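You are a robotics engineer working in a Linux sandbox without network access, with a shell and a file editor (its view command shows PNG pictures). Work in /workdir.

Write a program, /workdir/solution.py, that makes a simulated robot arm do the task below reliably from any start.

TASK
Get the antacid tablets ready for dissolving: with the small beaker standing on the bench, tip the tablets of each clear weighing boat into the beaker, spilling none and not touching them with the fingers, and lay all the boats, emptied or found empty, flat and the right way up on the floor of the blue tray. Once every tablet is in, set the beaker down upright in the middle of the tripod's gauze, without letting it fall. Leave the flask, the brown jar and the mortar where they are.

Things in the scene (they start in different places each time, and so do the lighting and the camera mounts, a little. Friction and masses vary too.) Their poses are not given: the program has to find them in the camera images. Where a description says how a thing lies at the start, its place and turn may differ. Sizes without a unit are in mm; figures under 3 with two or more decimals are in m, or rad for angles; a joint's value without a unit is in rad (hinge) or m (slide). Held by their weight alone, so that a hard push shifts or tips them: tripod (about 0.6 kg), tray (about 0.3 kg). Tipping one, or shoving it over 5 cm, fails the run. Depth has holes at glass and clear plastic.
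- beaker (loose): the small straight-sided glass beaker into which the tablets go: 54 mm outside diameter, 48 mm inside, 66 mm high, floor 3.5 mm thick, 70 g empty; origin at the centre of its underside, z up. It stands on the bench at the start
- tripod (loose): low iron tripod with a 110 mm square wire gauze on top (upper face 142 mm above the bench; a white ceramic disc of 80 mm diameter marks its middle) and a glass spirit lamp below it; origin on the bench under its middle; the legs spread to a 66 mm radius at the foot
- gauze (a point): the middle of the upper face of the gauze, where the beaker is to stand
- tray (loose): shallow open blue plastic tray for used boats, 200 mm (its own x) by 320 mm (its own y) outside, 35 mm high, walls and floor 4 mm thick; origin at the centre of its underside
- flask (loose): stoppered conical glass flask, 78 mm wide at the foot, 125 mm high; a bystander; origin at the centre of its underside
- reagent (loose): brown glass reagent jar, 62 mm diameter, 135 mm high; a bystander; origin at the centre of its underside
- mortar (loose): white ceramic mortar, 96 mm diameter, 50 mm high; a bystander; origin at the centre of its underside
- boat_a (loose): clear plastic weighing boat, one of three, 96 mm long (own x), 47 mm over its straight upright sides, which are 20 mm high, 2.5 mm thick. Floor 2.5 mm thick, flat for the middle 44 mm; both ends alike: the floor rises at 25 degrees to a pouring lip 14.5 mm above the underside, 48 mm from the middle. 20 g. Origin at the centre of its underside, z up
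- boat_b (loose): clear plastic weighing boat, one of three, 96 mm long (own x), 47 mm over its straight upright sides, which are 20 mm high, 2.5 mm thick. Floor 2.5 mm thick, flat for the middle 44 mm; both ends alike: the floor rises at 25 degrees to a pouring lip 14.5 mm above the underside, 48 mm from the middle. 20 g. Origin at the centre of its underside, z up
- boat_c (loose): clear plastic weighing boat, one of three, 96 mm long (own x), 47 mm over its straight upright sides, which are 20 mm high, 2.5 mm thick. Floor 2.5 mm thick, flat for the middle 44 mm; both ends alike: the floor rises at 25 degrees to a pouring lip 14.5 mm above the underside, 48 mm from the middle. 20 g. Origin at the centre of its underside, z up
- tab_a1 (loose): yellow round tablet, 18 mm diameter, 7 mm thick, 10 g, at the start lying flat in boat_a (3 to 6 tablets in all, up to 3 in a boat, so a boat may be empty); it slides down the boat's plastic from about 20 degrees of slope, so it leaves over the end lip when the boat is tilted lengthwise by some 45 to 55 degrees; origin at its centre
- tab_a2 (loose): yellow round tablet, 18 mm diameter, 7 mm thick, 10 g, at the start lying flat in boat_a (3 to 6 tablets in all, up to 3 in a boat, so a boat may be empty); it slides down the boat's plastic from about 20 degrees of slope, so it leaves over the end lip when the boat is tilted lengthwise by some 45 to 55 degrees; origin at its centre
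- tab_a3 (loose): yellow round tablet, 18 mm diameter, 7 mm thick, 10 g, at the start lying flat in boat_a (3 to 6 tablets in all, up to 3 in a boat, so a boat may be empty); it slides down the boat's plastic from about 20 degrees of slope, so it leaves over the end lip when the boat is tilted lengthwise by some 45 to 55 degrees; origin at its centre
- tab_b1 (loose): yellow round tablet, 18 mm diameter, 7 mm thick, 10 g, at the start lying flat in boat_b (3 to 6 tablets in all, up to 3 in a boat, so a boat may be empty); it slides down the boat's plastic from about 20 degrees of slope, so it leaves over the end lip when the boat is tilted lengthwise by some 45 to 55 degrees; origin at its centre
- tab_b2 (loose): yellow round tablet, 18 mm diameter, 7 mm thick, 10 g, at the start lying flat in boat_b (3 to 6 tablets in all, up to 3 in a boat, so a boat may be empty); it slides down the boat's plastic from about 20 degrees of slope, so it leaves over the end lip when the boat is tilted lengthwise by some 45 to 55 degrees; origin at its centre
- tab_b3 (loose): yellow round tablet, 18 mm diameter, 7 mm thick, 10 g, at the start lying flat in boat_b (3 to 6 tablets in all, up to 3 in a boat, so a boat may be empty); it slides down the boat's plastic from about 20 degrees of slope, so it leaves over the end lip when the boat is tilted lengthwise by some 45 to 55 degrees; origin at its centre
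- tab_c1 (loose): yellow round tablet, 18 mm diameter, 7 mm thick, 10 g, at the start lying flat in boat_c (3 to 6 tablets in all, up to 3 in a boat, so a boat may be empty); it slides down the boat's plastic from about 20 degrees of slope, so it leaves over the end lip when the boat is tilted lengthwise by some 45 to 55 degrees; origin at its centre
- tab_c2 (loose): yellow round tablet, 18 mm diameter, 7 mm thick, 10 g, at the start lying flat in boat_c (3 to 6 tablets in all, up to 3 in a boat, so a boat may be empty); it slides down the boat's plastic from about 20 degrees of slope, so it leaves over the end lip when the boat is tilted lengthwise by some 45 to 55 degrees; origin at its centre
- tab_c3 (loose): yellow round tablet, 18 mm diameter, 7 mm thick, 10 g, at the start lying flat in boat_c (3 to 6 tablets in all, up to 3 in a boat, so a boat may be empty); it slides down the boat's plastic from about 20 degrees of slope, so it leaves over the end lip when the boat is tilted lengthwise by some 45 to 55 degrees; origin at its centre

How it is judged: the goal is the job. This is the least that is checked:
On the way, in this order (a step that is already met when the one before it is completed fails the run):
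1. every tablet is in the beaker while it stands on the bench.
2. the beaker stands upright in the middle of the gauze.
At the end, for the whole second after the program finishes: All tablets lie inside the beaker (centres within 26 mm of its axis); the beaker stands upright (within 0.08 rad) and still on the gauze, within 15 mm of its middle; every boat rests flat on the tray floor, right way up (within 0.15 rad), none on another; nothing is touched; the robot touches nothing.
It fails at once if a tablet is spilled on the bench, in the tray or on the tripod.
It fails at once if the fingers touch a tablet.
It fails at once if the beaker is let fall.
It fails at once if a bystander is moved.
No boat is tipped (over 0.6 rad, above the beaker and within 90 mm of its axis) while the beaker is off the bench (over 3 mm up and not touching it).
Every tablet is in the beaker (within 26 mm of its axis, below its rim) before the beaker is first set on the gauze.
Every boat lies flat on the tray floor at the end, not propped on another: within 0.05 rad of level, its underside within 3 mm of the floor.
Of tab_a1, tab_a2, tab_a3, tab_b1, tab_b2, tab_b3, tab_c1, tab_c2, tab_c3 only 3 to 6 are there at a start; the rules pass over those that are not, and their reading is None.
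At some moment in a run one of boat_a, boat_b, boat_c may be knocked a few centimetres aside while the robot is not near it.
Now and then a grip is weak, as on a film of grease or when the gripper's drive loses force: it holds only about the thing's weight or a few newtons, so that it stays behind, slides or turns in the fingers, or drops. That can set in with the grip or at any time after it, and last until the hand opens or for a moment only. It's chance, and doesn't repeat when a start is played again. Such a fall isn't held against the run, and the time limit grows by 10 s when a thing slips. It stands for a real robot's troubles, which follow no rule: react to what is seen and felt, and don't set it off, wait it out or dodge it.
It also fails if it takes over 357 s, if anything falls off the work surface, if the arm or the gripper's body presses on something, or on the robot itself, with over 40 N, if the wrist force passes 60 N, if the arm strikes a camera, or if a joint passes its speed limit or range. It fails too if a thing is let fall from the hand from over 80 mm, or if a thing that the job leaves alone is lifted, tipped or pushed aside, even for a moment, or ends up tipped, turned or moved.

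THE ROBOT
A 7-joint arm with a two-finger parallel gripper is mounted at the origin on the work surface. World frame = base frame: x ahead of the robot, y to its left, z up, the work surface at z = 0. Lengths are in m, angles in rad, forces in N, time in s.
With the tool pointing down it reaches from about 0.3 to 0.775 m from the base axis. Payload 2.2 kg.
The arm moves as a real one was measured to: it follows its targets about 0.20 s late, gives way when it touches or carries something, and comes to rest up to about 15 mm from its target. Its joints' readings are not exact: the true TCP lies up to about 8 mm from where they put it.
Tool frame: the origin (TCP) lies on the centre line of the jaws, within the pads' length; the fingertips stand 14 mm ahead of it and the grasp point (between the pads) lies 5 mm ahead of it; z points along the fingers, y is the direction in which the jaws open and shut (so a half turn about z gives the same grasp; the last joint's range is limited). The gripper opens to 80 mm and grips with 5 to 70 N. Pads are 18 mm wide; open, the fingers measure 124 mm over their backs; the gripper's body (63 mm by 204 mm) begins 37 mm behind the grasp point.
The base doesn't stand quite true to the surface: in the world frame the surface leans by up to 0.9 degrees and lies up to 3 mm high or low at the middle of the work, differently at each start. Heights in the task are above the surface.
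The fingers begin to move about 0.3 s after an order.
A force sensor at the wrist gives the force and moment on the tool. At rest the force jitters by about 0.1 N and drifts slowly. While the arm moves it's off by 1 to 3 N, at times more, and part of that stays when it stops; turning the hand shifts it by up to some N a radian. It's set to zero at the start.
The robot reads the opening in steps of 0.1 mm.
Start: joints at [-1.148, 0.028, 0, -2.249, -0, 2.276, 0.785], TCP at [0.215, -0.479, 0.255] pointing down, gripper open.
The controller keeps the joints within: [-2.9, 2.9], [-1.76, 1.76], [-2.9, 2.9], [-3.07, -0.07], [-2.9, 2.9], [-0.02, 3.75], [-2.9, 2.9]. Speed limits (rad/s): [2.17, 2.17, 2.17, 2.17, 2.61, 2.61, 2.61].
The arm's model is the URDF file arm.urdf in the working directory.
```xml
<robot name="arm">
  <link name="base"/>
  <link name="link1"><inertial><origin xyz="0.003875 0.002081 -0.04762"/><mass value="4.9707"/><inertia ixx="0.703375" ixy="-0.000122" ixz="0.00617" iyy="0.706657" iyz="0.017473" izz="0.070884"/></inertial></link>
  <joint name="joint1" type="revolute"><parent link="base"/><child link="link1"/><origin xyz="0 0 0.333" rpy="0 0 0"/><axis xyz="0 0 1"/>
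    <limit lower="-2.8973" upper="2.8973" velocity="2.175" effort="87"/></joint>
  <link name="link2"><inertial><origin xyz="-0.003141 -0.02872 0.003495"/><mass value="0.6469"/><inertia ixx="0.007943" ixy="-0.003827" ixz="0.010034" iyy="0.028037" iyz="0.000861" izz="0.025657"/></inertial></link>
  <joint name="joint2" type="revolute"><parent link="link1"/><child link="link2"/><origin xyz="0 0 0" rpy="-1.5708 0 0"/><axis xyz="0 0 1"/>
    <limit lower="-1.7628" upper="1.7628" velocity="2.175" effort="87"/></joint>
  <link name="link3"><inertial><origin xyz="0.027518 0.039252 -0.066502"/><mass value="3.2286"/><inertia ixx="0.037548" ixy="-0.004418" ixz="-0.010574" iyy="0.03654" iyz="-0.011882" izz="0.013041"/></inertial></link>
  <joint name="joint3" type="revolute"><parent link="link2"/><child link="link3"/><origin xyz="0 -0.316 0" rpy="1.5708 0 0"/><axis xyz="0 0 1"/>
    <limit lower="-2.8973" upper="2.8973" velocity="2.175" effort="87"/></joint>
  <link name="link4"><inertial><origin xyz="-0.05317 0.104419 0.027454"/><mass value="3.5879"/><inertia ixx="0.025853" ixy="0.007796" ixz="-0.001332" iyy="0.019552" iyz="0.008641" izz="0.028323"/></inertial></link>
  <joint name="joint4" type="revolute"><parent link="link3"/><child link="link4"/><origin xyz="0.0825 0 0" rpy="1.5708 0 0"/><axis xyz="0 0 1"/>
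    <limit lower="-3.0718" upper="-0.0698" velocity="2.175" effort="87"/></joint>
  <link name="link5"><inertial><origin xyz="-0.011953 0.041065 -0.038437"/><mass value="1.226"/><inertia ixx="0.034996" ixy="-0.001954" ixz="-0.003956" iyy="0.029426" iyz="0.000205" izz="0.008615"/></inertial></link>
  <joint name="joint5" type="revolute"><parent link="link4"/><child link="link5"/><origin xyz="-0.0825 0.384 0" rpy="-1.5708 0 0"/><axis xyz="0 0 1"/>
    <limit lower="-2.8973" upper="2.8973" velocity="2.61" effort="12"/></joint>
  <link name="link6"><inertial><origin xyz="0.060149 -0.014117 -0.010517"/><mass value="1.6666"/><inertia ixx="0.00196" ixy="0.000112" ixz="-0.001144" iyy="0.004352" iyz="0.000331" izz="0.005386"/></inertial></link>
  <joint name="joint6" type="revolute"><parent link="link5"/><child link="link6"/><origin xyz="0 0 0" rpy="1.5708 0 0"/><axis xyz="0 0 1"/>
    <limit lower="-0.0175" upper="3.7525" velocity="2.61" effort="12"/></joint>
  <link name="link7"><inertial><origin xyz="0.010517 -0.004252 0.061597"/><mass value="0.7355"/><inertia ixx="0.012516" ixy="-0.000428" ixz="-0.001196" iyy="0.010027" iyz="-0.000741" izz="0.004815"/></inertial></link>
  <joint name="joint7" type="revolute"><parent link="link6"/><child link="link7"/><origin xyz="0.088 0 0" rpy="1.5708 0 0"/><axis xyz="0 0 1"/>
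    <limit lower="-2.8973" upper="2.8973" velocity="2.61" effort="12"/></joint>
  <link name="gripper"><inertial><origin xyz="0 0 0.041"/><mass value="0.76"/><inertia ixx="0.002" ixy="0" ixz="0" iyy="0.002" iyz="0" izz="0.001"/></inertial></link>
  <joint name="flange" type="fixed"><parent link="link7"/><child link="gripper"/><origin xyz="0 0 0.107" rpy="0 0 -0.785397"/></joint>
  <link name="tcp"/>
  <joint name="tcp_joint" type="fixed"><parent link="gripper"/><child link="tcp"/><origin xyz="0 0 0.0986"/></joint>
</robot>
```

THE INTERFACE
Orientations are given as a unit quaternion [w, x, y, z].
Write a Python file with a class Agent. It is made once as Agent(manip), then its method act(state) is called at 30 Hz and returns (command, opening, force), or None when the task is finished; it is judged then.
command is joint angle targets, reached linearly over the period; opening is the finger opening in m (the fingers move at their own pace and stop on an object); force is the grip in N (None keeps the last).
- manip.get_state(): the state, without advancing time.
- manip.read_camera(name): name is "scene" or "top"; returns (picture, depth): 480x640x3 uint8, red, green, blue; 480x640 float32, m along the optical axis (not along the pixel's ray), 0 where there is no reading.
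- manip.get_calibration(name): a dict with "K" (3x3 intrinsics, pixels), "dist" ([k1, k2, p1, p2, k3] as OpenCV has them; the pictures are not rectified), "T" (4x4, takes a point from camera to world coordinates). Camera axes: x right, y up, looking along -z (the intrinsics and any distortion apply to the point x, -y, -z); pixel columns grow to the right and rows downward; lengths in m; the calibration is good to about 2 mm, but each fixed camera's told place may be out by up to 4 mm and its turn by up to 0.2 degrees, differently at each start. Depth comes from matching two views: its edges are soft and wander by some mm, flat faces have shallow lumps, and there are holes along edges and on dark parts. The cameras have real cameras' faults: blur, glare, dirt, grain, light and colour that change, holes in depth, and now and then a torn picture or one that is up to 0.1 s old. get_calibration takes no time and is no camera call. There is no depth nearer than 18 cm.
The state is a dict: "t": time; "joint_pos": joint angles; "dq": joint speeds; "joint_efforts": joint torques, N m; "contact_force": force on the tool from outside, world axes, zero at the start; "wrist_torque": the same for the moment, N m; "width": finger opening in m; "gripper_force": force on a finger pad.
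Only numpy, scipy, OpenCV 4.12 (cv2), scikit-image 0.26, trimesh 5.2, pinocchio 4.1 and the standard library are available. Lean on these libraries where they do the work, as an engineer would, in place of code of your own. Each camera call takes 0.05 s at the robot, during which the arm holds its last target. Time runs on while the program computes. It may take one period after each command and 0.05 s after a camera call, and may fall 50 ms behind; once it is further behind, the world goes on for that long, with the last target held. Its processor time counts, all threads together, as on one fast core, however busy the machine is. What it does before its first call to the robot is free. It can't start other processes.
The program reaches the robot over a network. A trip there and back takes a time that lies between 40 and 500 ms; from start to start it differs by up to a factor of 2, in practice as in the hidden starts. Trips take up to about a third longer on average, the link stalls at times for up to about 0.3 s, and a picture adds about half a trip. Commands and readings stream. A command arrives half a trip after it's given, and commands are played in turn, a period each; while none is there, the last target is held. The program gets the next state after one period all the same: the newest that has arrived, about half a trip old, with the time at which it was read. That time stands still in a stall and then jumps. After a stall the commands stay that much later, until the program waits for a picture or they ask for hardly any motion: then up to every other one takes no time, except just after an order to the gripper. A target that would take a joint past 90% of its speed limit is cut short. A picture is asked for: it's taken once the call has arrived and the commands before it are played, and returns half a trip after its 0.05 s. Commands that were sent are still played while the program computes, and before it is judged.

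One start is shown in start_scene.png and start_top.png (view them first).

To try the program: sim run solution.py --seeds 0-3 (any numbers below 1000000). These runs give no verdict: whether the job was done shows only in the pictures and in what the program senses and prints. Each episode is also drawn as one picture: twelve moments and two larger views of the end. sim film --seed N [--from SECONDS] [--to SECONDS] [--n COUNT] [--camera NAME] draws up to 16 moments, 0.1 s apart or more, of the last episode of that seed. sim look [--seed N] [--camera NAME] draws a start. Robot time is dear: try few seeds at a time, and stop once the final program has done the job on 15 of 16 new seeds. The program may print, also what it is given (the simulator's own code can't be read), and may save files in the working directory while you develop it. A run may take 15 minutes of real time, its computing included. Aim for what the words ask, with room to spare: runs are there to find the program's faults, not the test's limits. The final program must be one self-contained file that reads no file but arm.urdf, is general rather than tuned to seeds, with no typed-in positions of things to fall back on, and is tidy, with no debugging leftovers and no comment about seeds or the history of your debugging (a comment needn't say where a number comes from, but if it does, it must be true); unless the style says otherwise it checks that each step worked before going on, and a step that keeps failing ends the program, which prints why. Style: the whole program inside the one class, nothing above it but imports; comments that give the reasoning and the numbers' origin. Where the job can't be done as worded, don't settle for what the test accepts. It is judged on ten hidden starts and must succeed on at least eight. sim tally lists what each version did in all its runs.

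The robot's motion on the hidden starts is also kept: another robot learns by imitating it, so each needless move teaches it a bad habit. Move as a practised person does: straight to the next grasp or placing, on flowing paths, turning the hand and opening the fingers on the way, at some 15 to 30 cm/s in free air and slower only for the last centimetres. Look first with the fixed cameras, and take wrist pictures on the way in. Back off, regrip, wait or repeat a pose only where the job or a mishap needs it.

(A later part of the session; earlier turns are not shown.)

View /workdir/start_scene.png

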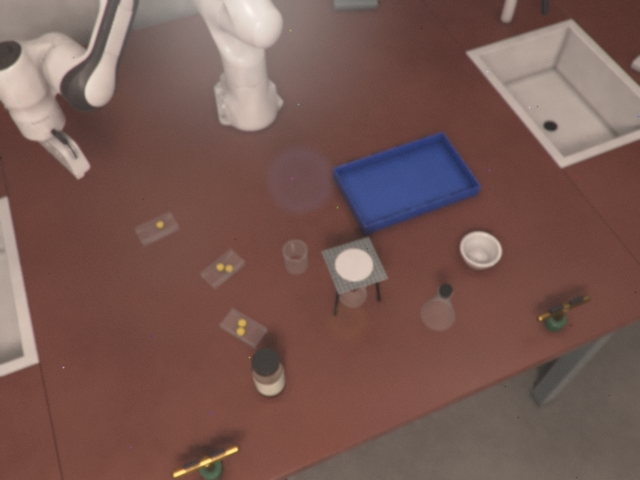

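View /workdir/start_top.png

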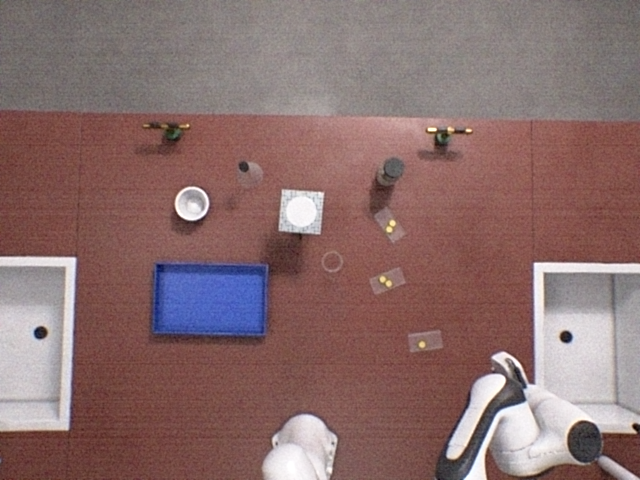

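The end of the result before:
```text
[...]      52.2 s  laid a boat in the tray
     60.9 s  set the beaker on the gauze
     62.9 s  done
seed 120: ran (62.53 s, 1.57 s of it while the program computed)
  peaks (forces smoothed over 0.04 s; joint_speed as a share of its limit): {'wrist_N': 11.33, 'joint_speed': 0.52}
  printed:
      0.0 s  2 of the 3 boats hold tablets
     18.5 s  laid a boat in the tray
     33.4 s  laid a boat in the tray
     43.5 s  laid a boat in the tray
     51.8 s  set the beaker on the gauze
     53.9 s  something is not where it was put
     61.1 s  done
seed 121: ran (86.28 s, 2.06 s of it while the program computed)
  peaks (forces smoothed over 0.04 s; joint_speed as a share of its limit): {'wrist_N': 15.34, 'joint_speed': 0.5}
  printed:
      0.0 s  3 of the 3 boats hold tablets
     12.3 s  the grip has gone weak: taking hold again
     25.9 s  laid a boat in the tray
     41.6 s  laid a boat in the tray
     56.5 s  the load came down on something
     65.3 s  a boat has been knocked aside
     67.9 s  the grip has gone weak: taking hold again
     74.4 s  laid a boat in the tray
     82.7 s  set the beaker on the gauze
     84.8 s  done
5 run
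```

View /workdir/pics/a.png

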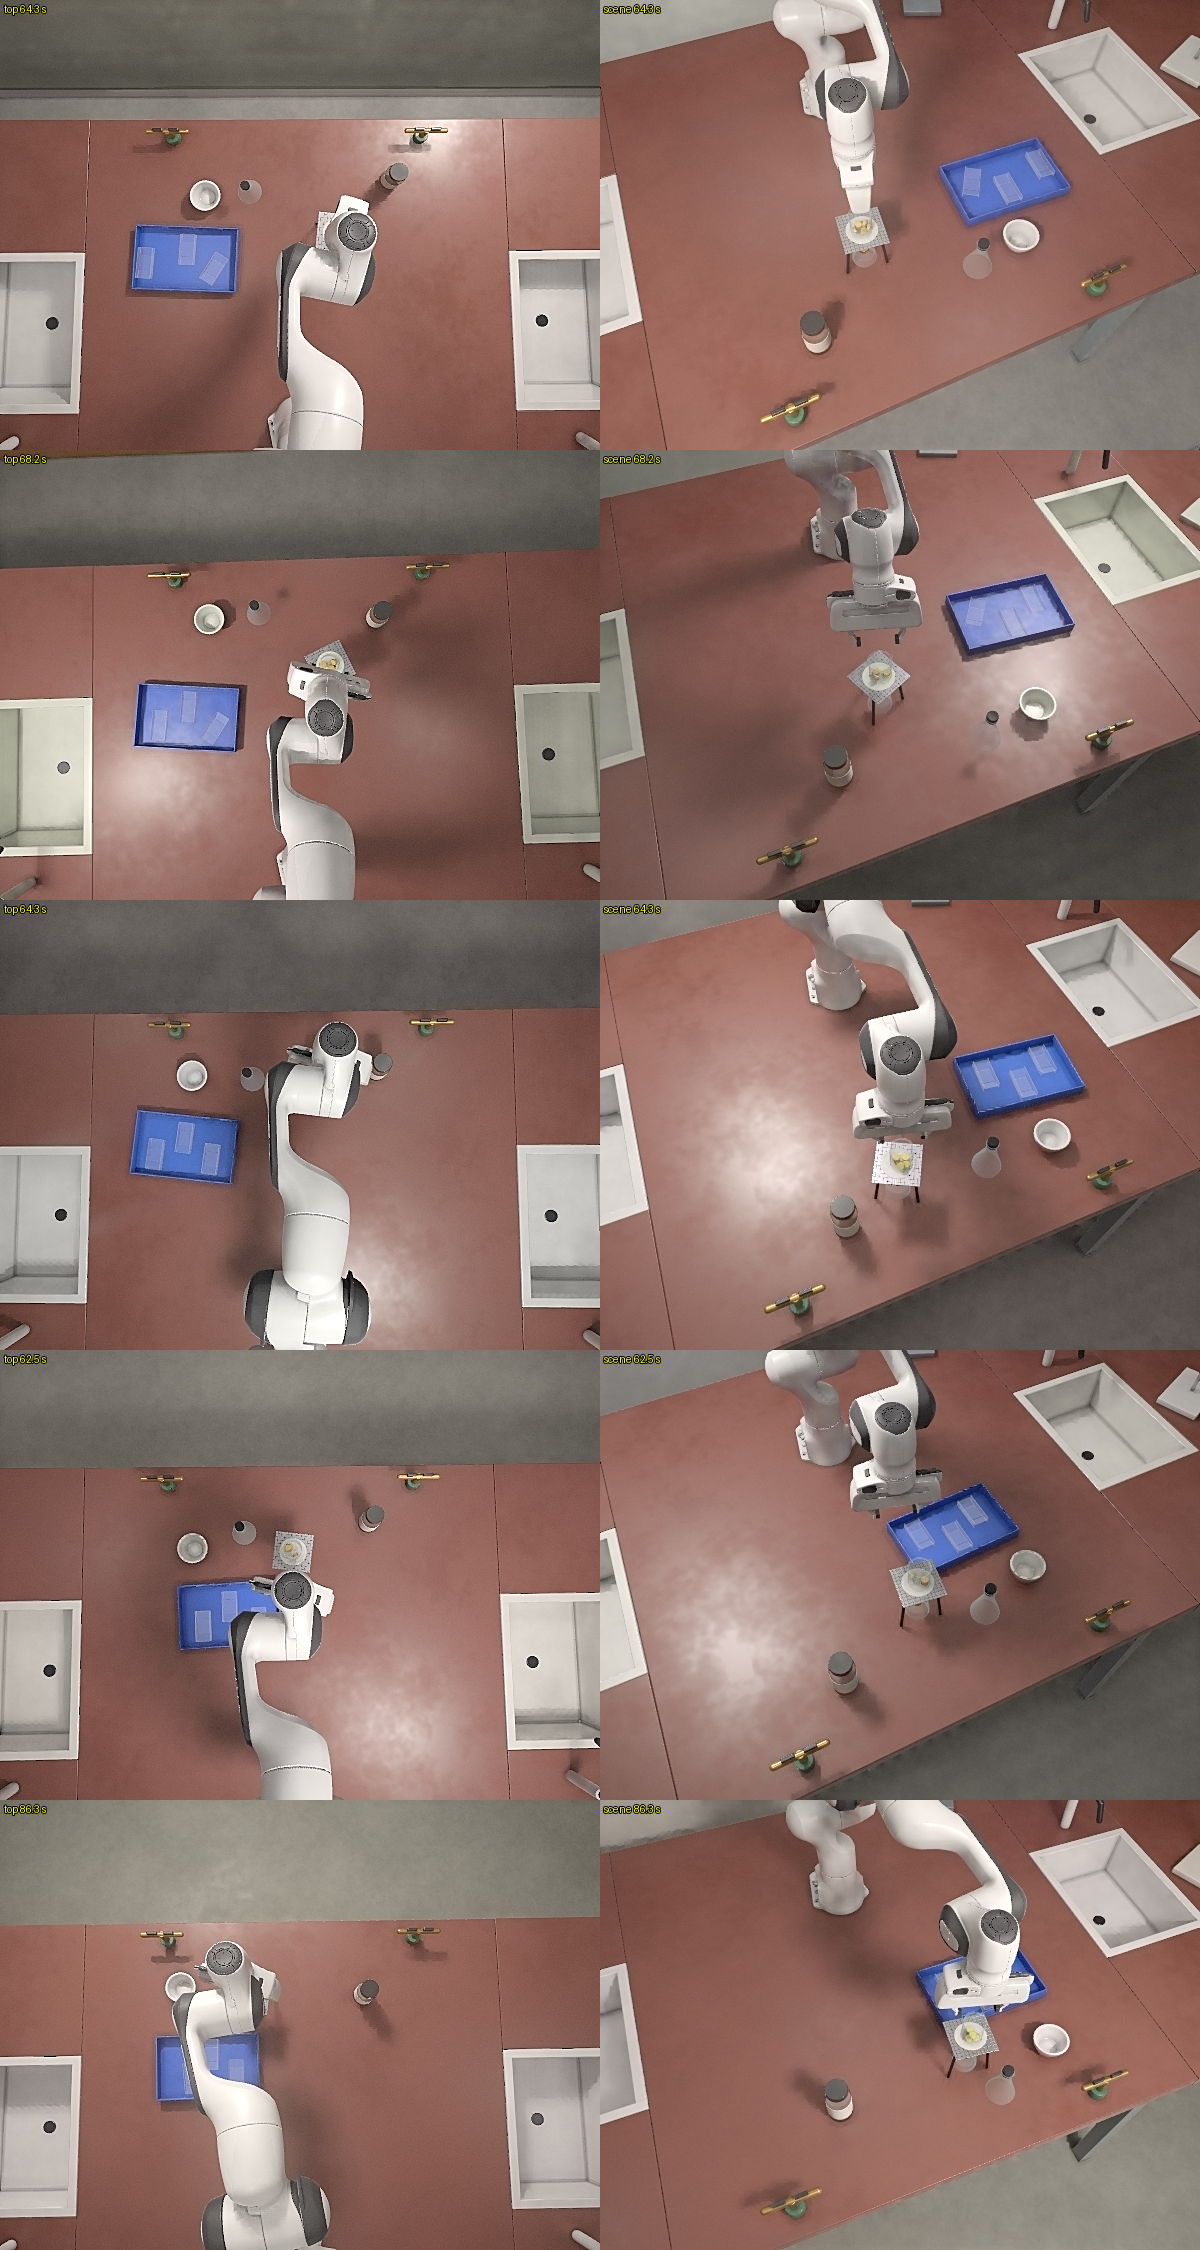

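```bash
cd /workdir && sim film --seed 121 --from 76 --to 78 --n 2; sim run solution.py --seeds 122-125 | tee -a dev/final.txt | grep -v "drawn"; python3 dev/ends.py 122 123 124 125
```

View /workdir/pics/a.png

View /workdir/pics/part_10_121.png

```text
picture: /workdir/pics/part_10_121.png
seed 122: ran (76.12 s, 0.88 s of it while the program computed)
  peaks (forces smoothed over 0.04 s; joint_speed as a share of its limit): {'wrist_N': 15.35, 'joint_speed': 0.51}
  printed:
      0.0 s  2 of the 3 boats hold tablets
     19.1 s  laid a boat in the tray
     29.1 s  laid a boat in the tray
     44.1 s  the load came down on something
     56.2 s  a boat has been knocked aside
     63.7 s  laid a boat in the tray
     72.7 s  set the beaker on the gauze
     74.7 s  done
seed 123: ran (58.93 s, 1.19 s of it while the program computed)
  peaks (forces smoothed over 0.04 s; joint_speed as a share of its limit): {'wrist_N': 10.36, 'joint_speed': 0.51}
  printed:
      0.0 s  2 of the 3 boats hold tablets
     18.2 s  laid a boat in the tray
     35.8 s  laid a boat in the tray
     44.8 s  laid a boat in the tray
     55.4 s  set the beaker on the gauze
     57.5 s  done
seed 124: ran (60.77 s, 0.93 s of it while the program computed)
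  peaks (forces smoothed over 0.04 s; joint_speed as a share of its limit): {'wrist_N': 12.66, 'joint_speed': 0.51}
  printed:
      0.0 s  3 of the 3 boats hold tablets
     16.6 s  laid a boat in the tray
     27.1 s  a boat has been knocked aside
     33.6 s  laid a boat in the tray
     49.1 s  laid a boat in the tray
     57.5 s  set the beaker on the gauze
     59.4 s  done
seed 125: ran (65.13 s, 1.36 s of it while the program computed)
  peaks (forces smoothed over 0.04 s; joint_speed as a share of its limit): {'wrist_N': 9.87, 'joint_speed': 0.51}
  printed:
      0.0 s  3 of the 3 boats hold tablets
     18.3 s  laid a boat in the tray
     35.1 s  laid a boat in the tray
     52.3 s  laid a boat in the tray
     61.9 s  set the beaker on the gauze
     63.7 s  done
4 run
```

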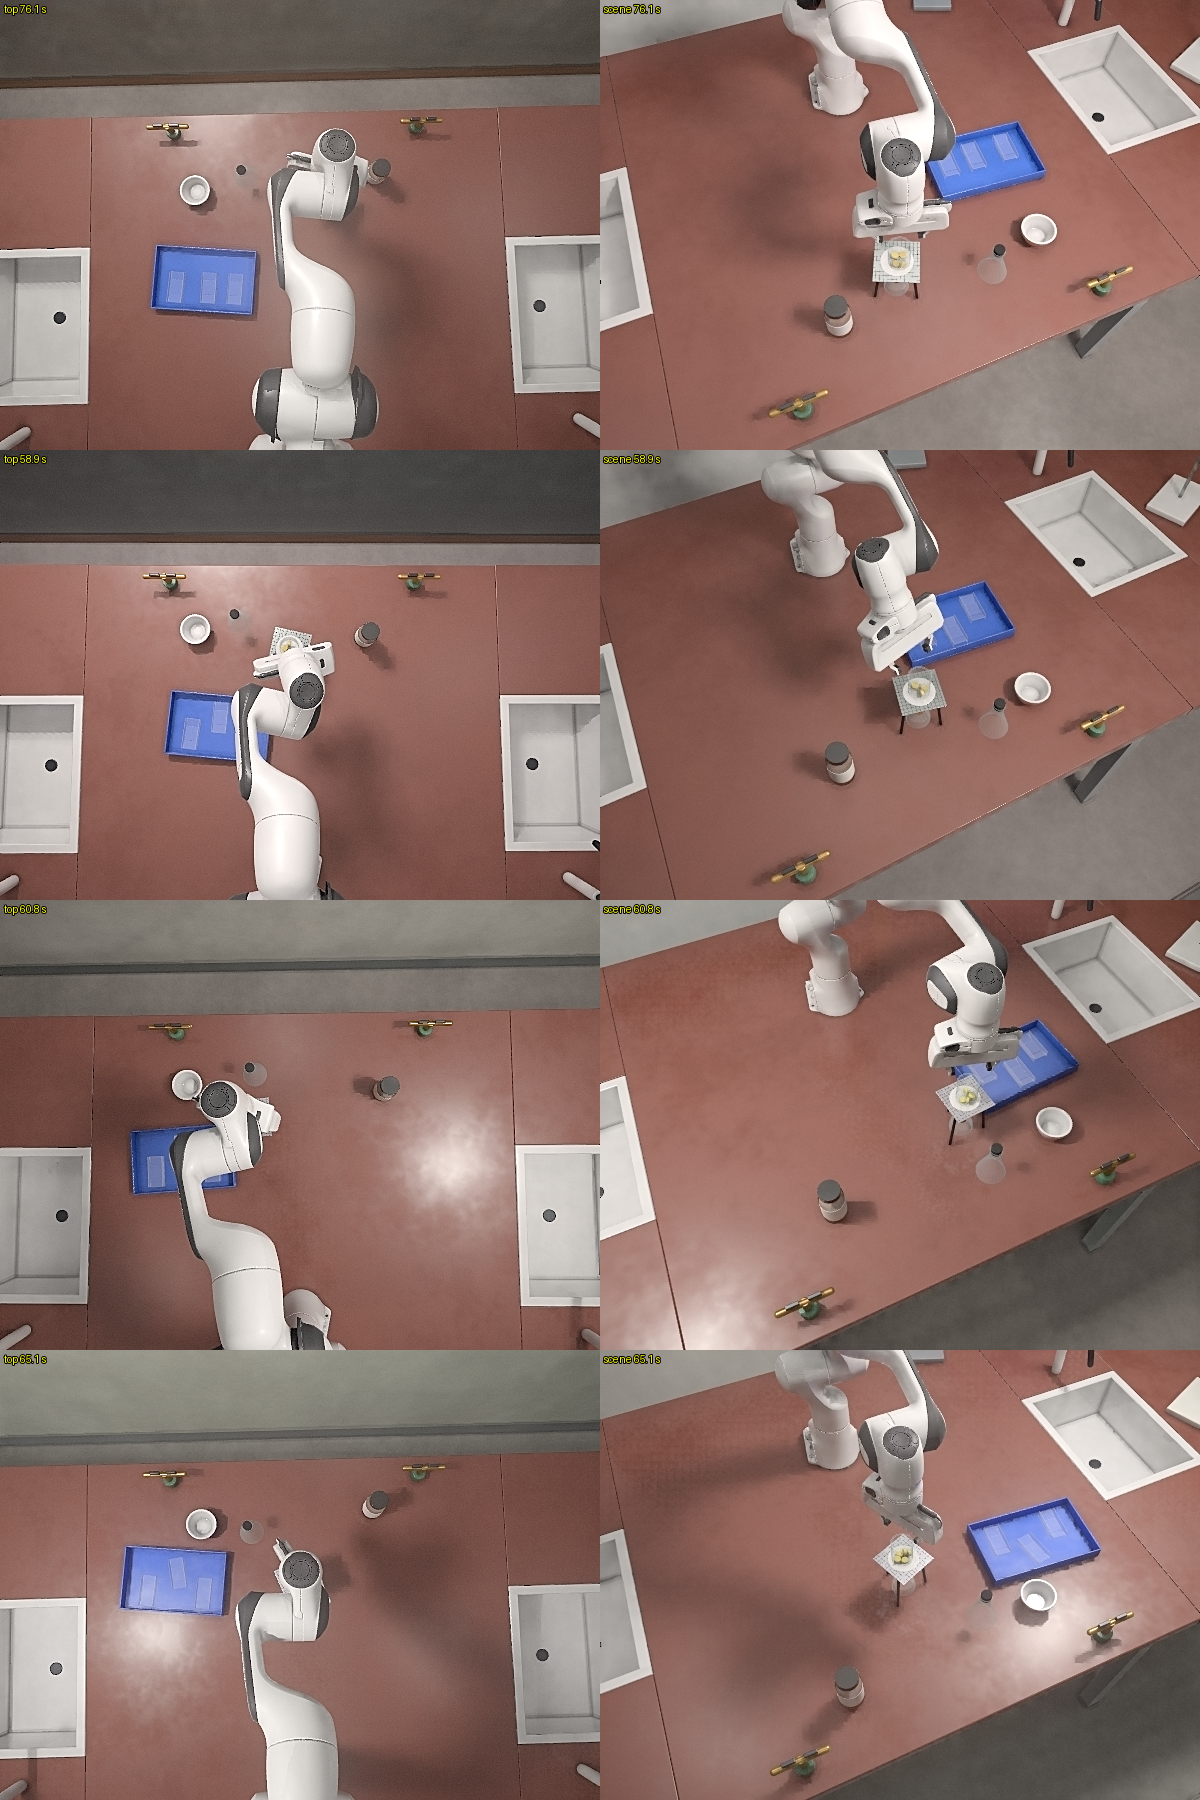

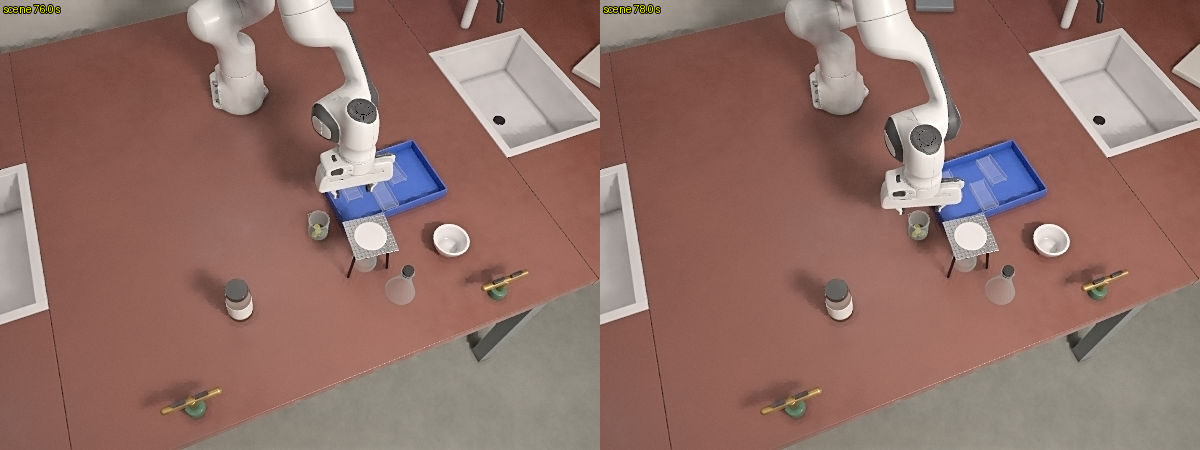

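```bash
cd /workdir && sim film --seed 122 --from 33 --to 44 --n 12; sim film --seed 121 --from 45 --to 56 --n 12; python3 - <<'E'
import cv2,numpy as np
cv2.imwrite('pics/b.png',np.vstack([cv2.imread('pics/part_11_122.png'),cv2.imread('pics/part_12_121.png')]))
E
```

View /workdir/pics/b.png

```text
picture: /workdir/pics/part_11_122.png
picture: /workdir/pics/part_12_121.png
```

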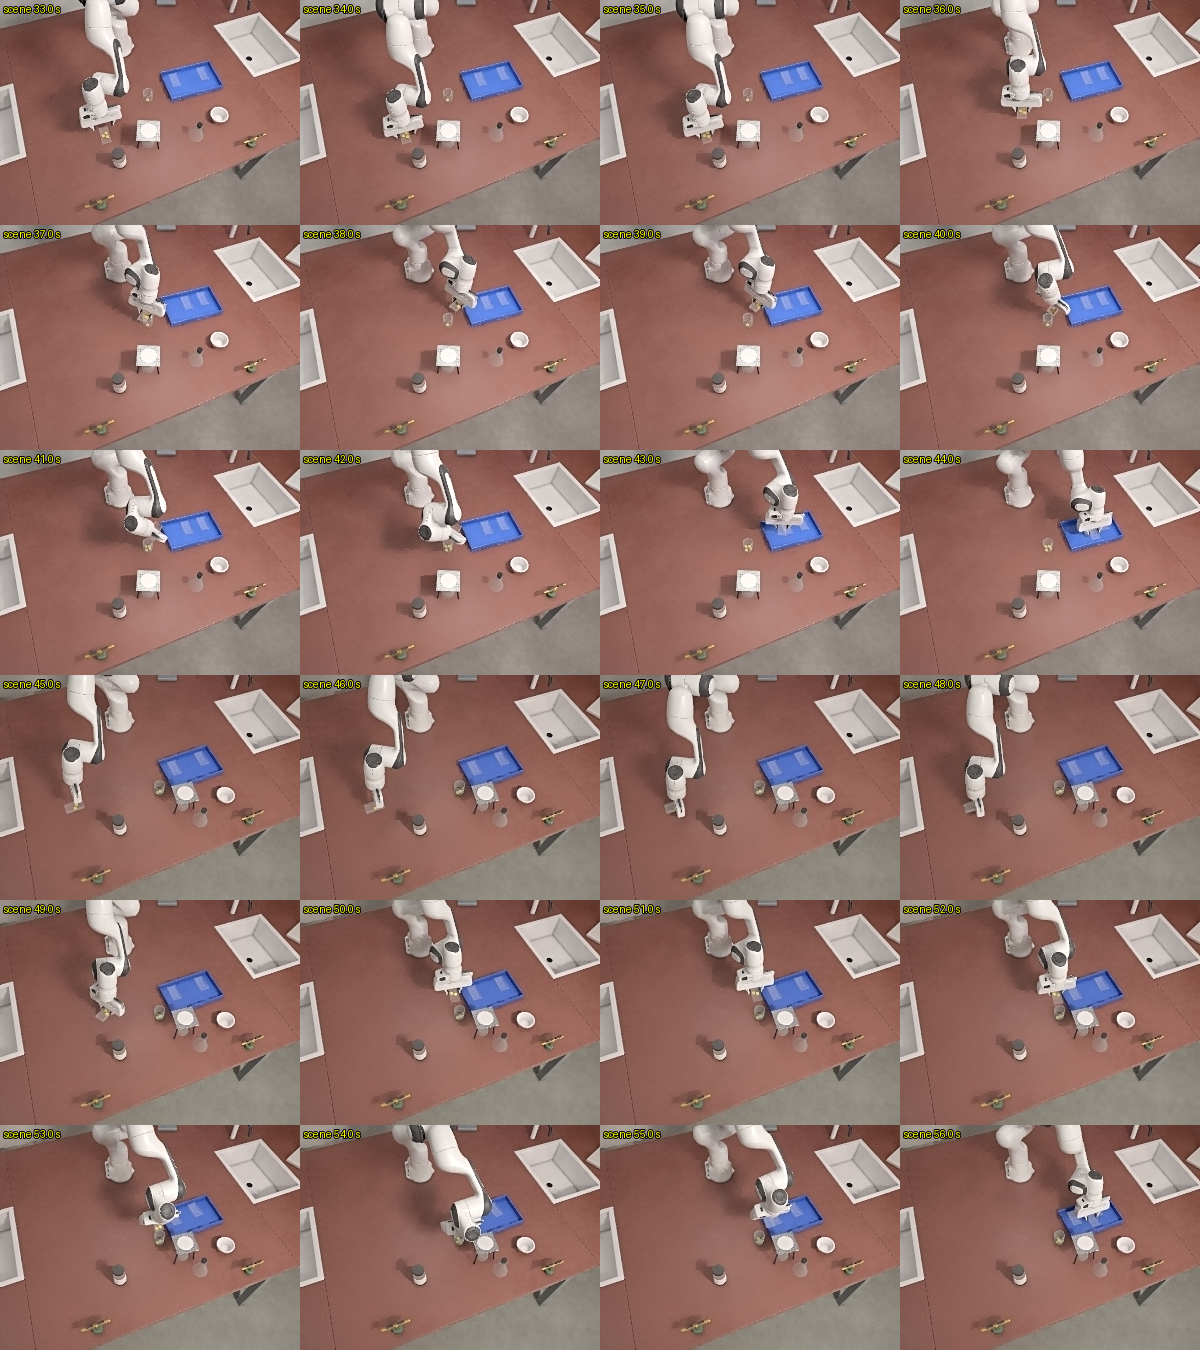

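```bash
cd /workdir && sim run solution.py --seeds 126-129 | tee -a dev/final.txt | grep -v "drawn"; python3 dev/ends.py 126 127 128 129
```

View /workdir/pics/a.png

```text
seed 126: ran (57.79 s, 1.27 s of it while the program computed)
  peaks (forces smoothed over 0.04 s; joint_speed as a share of its limit): {'wrist_N': 11.04, 'joint_speed': 0.51}
  printed:
      0.0 s  3 of the 3 boats hold tablets
     16.9 s  laid a boat in the tray
     31.4 s  laid a boat in the tray
     46.2 s  laid a boat in the tray
     54.8 s  set the beaker on the gauze
     56.4 s  done
seed 127: ran (65.63 s, 1.6 s of it while the program computed)
  peaks (forces smoothed over 0.04 s; joint_speed as a share of its limit): {'wrist_N': 10.89, 'joint_speed': 0.51}
  printed:
      0.0 s  3 of the 3 boats hold tablets
     18.8 s  laid a boat in the tray
     36.3 s  laid a boat in the tray
     53.5 s  laid a boat in the tray
     62.0 s  set the beaker on the gauze
     64.2 s  done
seed 128: ran (57.76 s, 1.25 s of it while the program computed)
  peaks (forces smoothed over 0.04 s; joint_speed as a share of its limit): {'wrist_N': 11.42, 'joint_speed': 0.51}
  printed:
      0.0 s  3 of the 3 boats hold tablets
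     17.1 s  laid a boat in the tray
     31.7 s  laid a boat in the tray
     46.5 s  laid a boat in the tray
     54.5 s  set the beaker on the gauze
     56.4 s  done
seed 129: ran (58.13 s, 1.68 s of it while the program computed)
  peaks (forces smoothed over 0.04 s; joint_speed as a share of its limit): {'wrist_N': 14.18, 'joint_speed': 0.5}
  printed:
      0.0 s  2 of the 3 boats hold tablets
     18.2 s  laid a boat in the tray
     37.4 s  laid a boat in the tray
     46.6 s  laid a boat in the tray
     54.7 s  set the beaker on the gauze
     56.7 s  a boat has been knocked aside
     56.7 s  done
4 run
```

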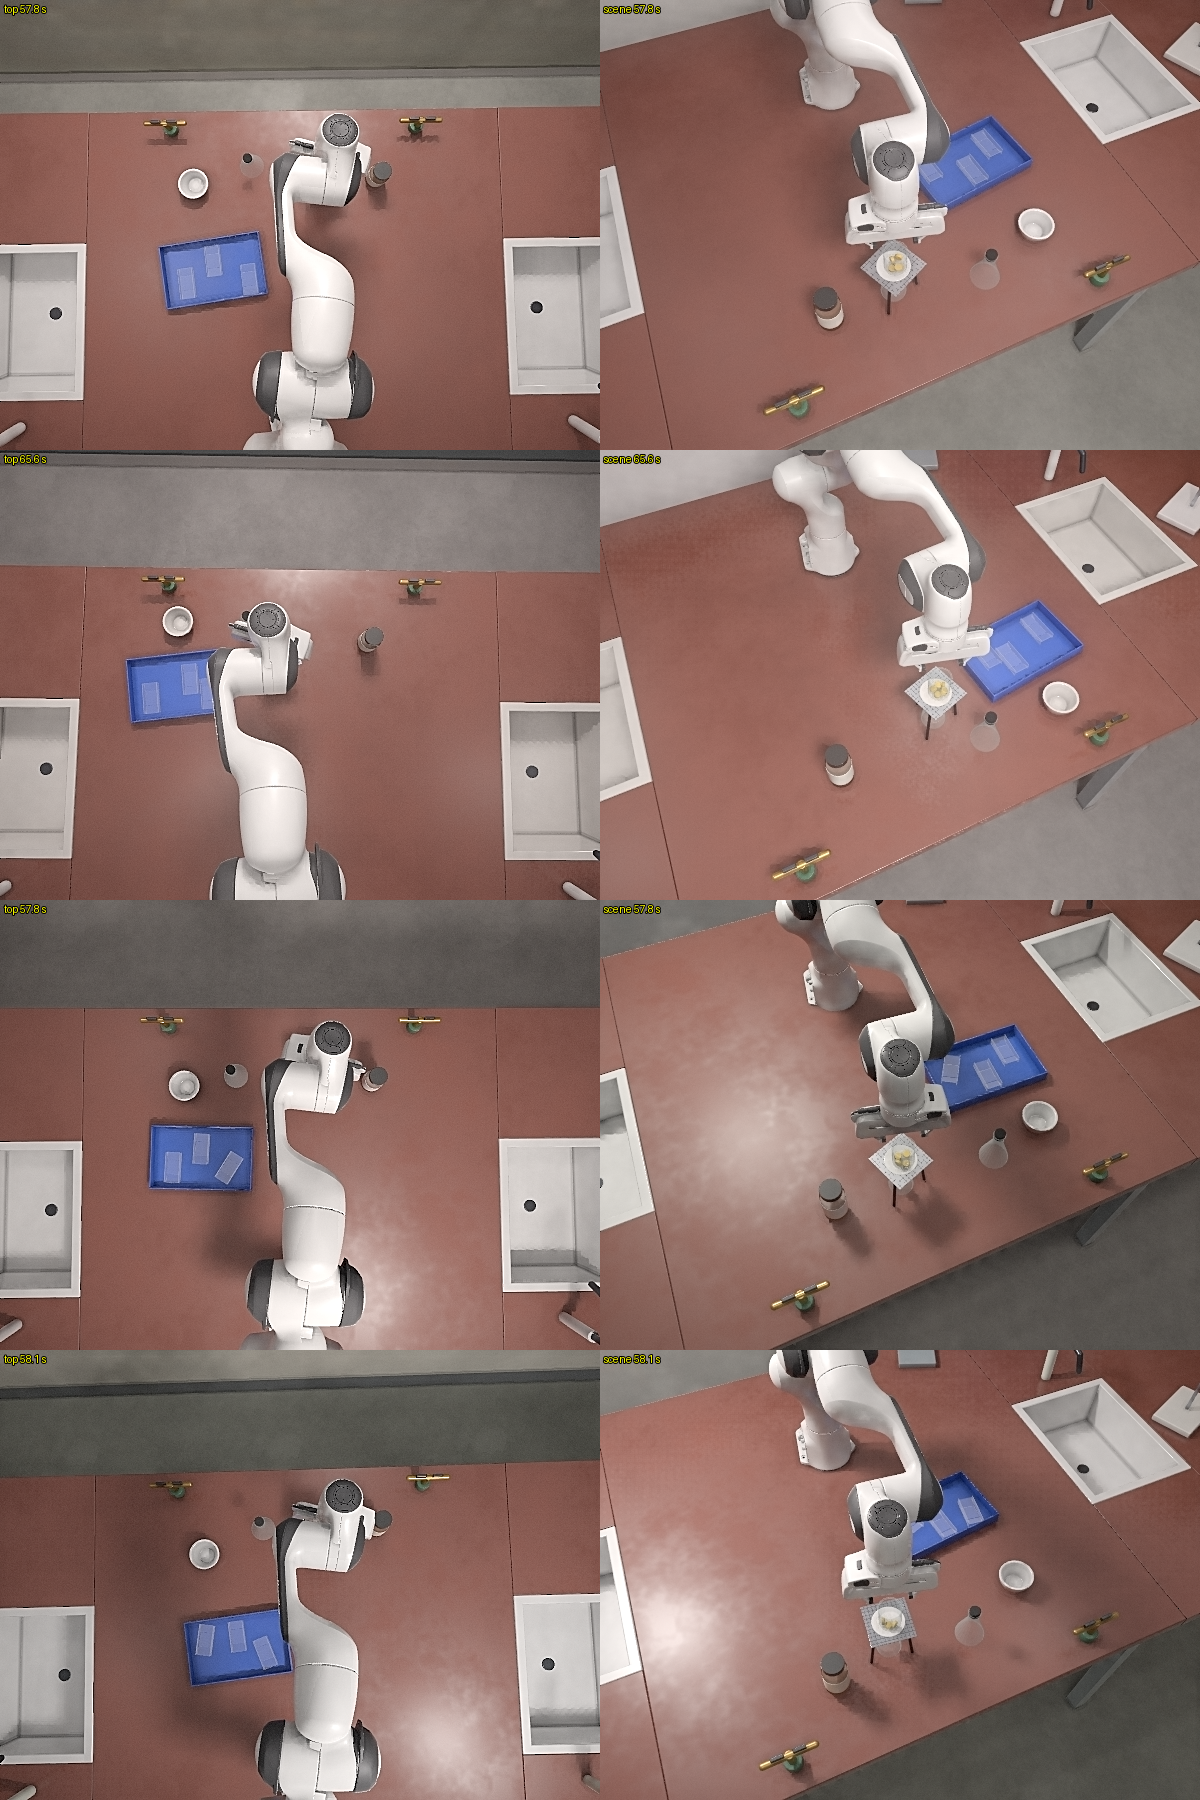

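```bash
cd /workdir && sim run solution.py --seeds 130-133 | tee -a dev/final.txt | grep -v "drawn"; python3 dev/ends.py 130 131 132 133; sim tally | tail -9; md5sum solution.py
```

View /workdir/pics/a.png

```text
seed 130: ran (66.0 s, 1.37 s of it while the program computed)
  peaks (forces smoothed over 0.04 s; joint_speed as a share of its limit): {'wrist_N': 12.28, 'joint_speed': 0.51}
  printed:
      0.0 s  3 of the 3 boats hold tablets
     18.8 s  laid a boat in the tray
     35.6 s  laid a boat in the tray
     42.3 s  the grip has gone weak: taking hold again
     55.3 s  laid a boat in the tray
     62.8 s  set the beaker on the gauze
     64.6 s  done
seed 131: ran (61.83 s, 1.22 s of it while the program computed)
  peaks (forces smoothed over 0.04 s; joint_speed as a share of its limit): {'wrist_N': 10.24, 'joint_speed': 0.51}
  printed:
      0.0 s  3 of the 3 boats hold tablets
     18.2 s  laid a boat in the tray
     34.2 s  laid a boat in the tray
     50.6 s  laid a boat in the tray
     58.7 s  set the beaker on the gauze
     60.4 s  a boat has been knocked aside
     60.4 s  done
seed 132: ran (60.94 s, 1.22 s of it while the program computed)
  peaks (forces smoothed over 0.04 s; joint_speed as a share of its limit): {'wrist_N': 11.53, 'joint_speed': 0.51}
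  printed:
      0.0 s  3 of the 3 boats hold tablets
     17.9 s  laid a boat in the tray
     33.0 s  laid a boat in the tray
     48.8 s  laid a boat in the tray
     57.7 s  set the beaker on the gauze
     59.5 s  done
seed 133: ran (58.83 s, 1.21 s of it while the program computed)
  peaks (forces smoothed over 0.04 s; joint_speed as a share of its limit): {'wrist_N': 13.34, 'joint_speed': 0.51}
  printed:
      0.0 s  2 of the 3 boats hold tablets
     18.8 s  laid a boat in the tray
     35.3 s  laid a boat in the tray
     44.6 s  the grip has gone weak: taking hold again
     55.2 s  set the beaker on the gauze
     57.4 s  done
4 run
version 9, dev/loggedb.py: 1 runs, on seeds 5; peak wrist force 11 N, highest fall 52 mm, largest shift of a thing to be left alone 0 mm
version 10, dev/loggedb.py: 1 runs, on seeds 6; peak wrist force 14 N, highest fall 43 mm, largest shift of a thing to be left alone 0 mm
version 11, solution.py: 4 runs, on seeds 100-103; peak wrist force 17 N, highest fall 58 mm, largest shift of a thing to be left alone 0 mm
version 12, dev/logged.py: 1 runs, on seeds 103; peak wrist force 18 N, highest fall 54 mm, largest shift of a thing to be left alone 0 mm
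version 13, solution.py: 8 runs, on seeds 103-110; peak wrist force 27 N, highest fall 60 mm, largest shift of a thing to be left alone 0 mm
version 14, dev/logged.py: 1 runs, on seeds 109; peak wrist force 26 N, highest fall 42 mm, largest shift of a thing to be left alone 0 mm
version 15, solution.py: 4 runs, on seeds 111-114; peak wrist force 13 N, highest fall 54 mm, largest shift of a thing to be left alone 0 mm
version 16, solution.py: 4 runs, on seeds 112,115-117; peak wrist force 14 N, highest fall 55 mm, largest shift of a thing to be left alone 0 mm
version 17, solution.py as it stands: 17 runs, on seeds 117-133; peak wrist force 16 N, highest fall 64 mm, largest shift of a thing to be left alone 0 mm
a5f87f05fffdc1a92f98147d45472970  solution.py
```

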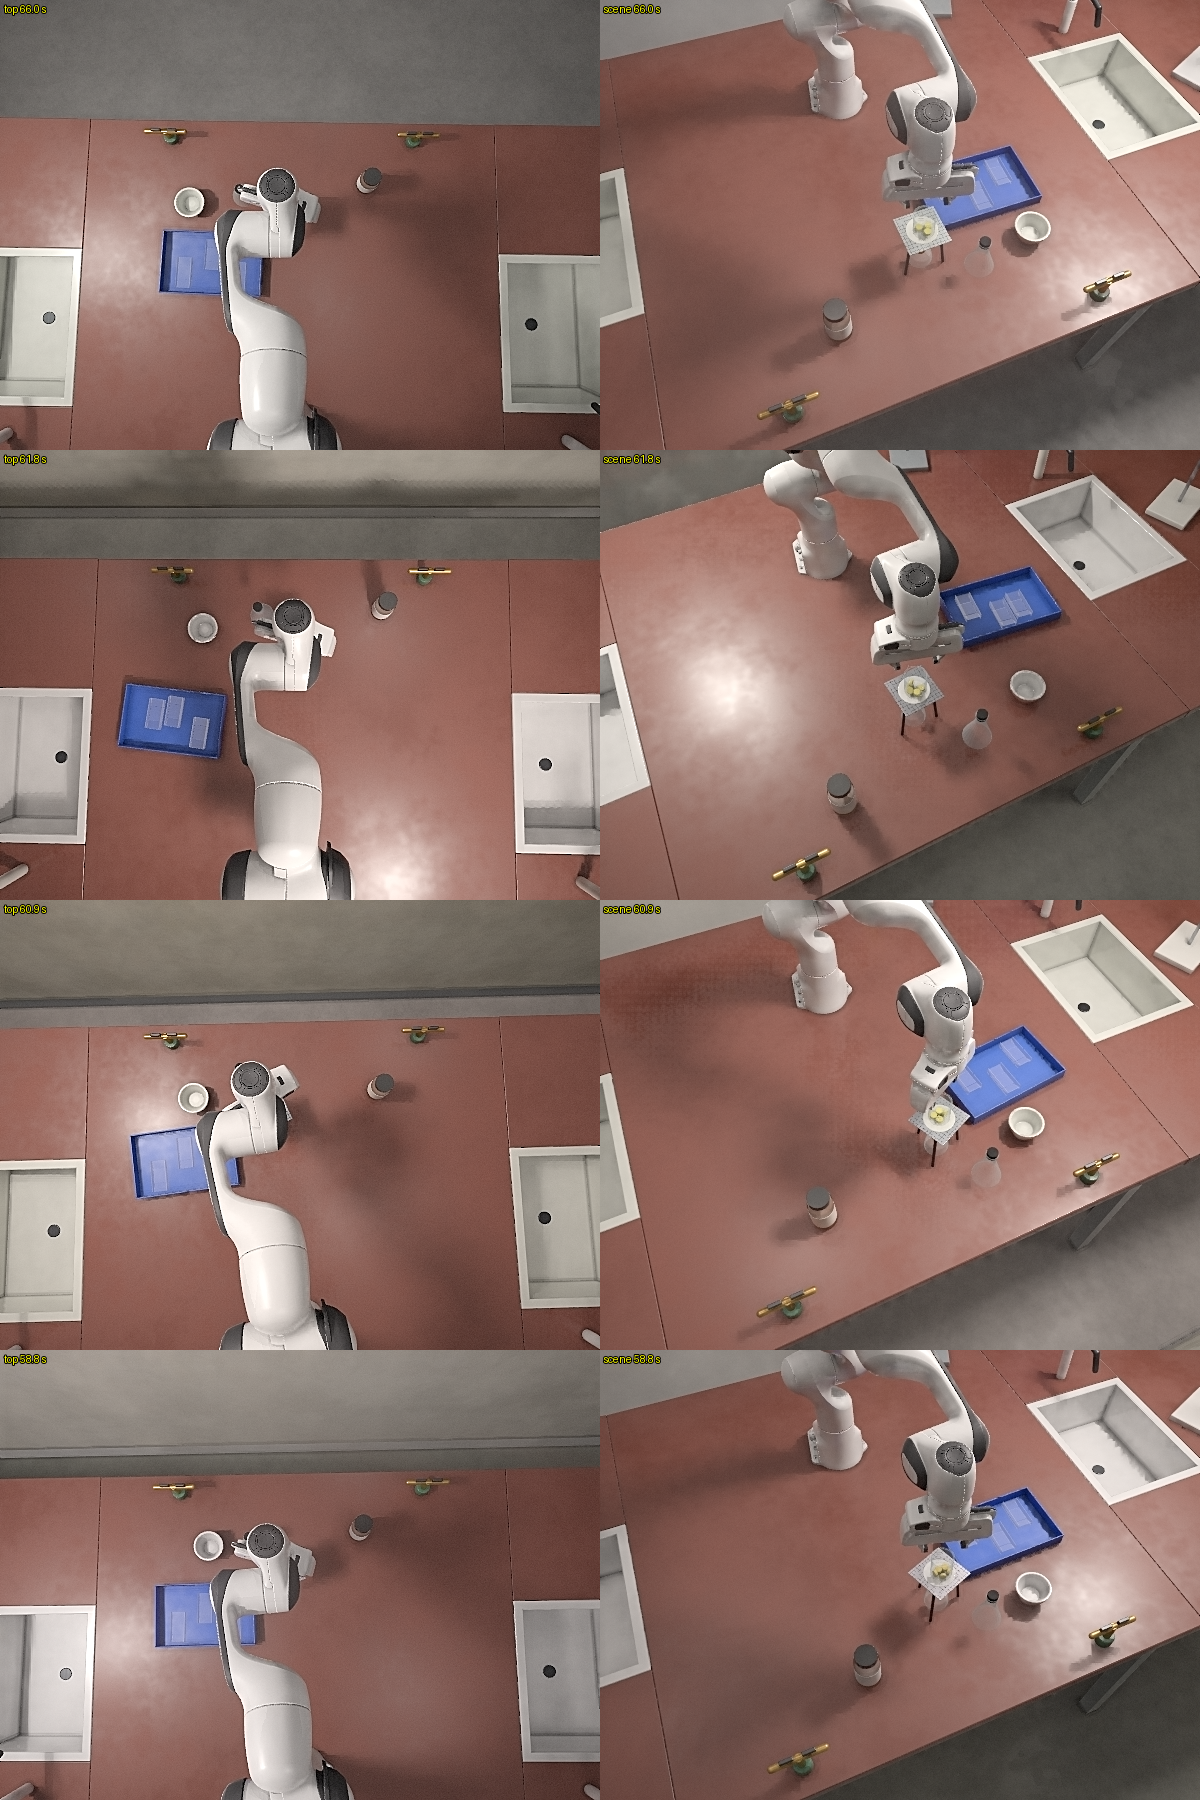

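```bash
cd /workdir && sim film --seed 123 --from 49 --to 51 --n 2 --camera top; sim film --seed 130 --from 57.5 --to 59.5 --n 2 --camera top; sim film --seed 132 --from 52 --to 54 --n 2 --camera top; sim film --seed 133 --from 49.5 --to 51.5 --n 2 --camera top; python3 - <<'E'
import cv2,numpy as np,glob,os,ast
cv2.imwrite('pics/b.png',np.vstack([cv2.imread(max(glob.glob(f'pics/part_*_{s}.png'),key=os.path.getmtime)) for s in(123,130,132,133)]))
src=open('solution.py').read();t=ast.parse(src);print([type(n).__name__ for n in t.body])
for f in t.body[-1].body:
    if isinstance(f,ast.FunctionDef) and src.count(f.name)<2: print('unused',f.name)
E
grep -n -i "seed\|debug\|todo\|open(" solution.py; wc -l solution.py
```

View /workdir/pics/b.png

```text
picture: /workdir/pics/part_13_123.png
picture: /workdir/pics/part_14_130.png
picture: /workdir/pics/part_15_132.png
picture: /workdir/pics/part_16_133.png
['Import', 'ImportFrom', 'Import', 'Import', 'Import', 'ImportFrom', 'ImportFrom', 'ImportFrom', 'ImportFrom', 'ClassDef']
unused __init__
1690 solution.py
```

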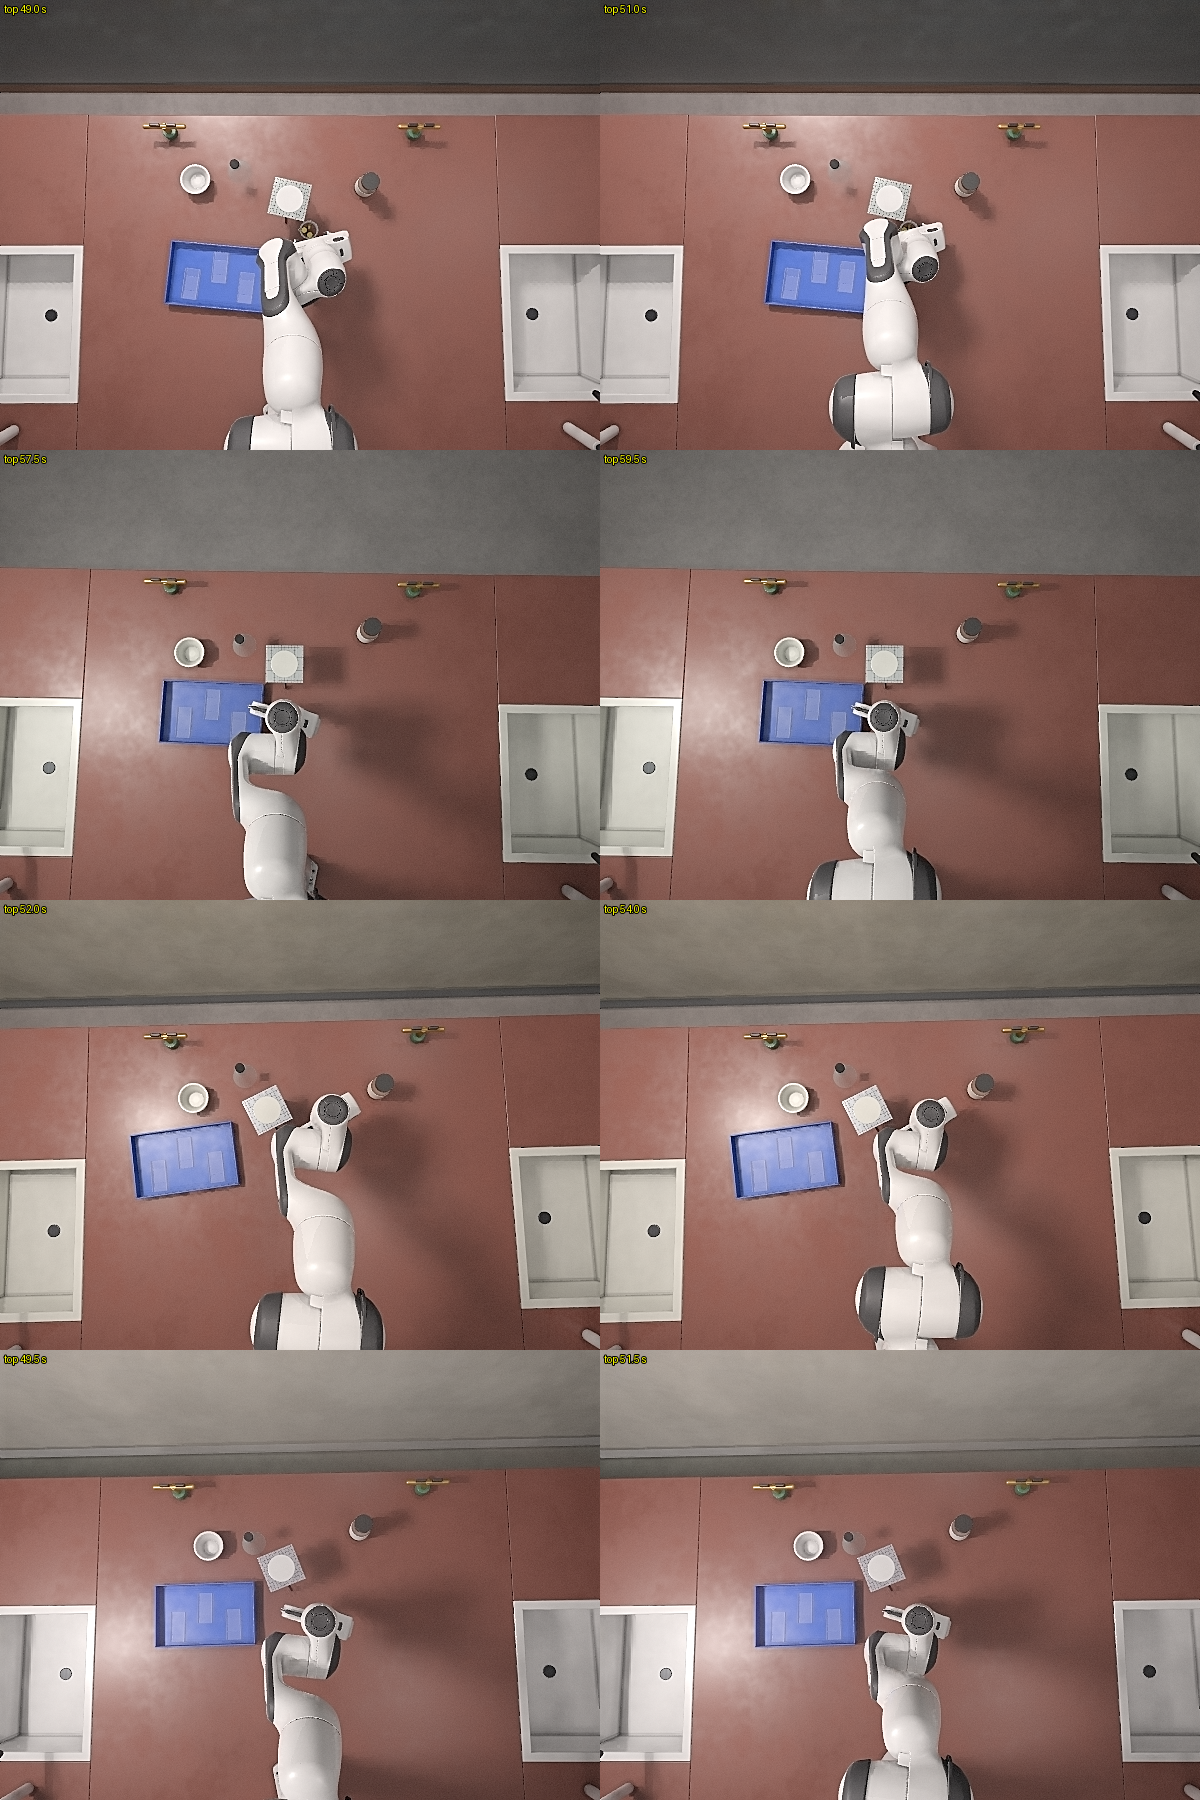

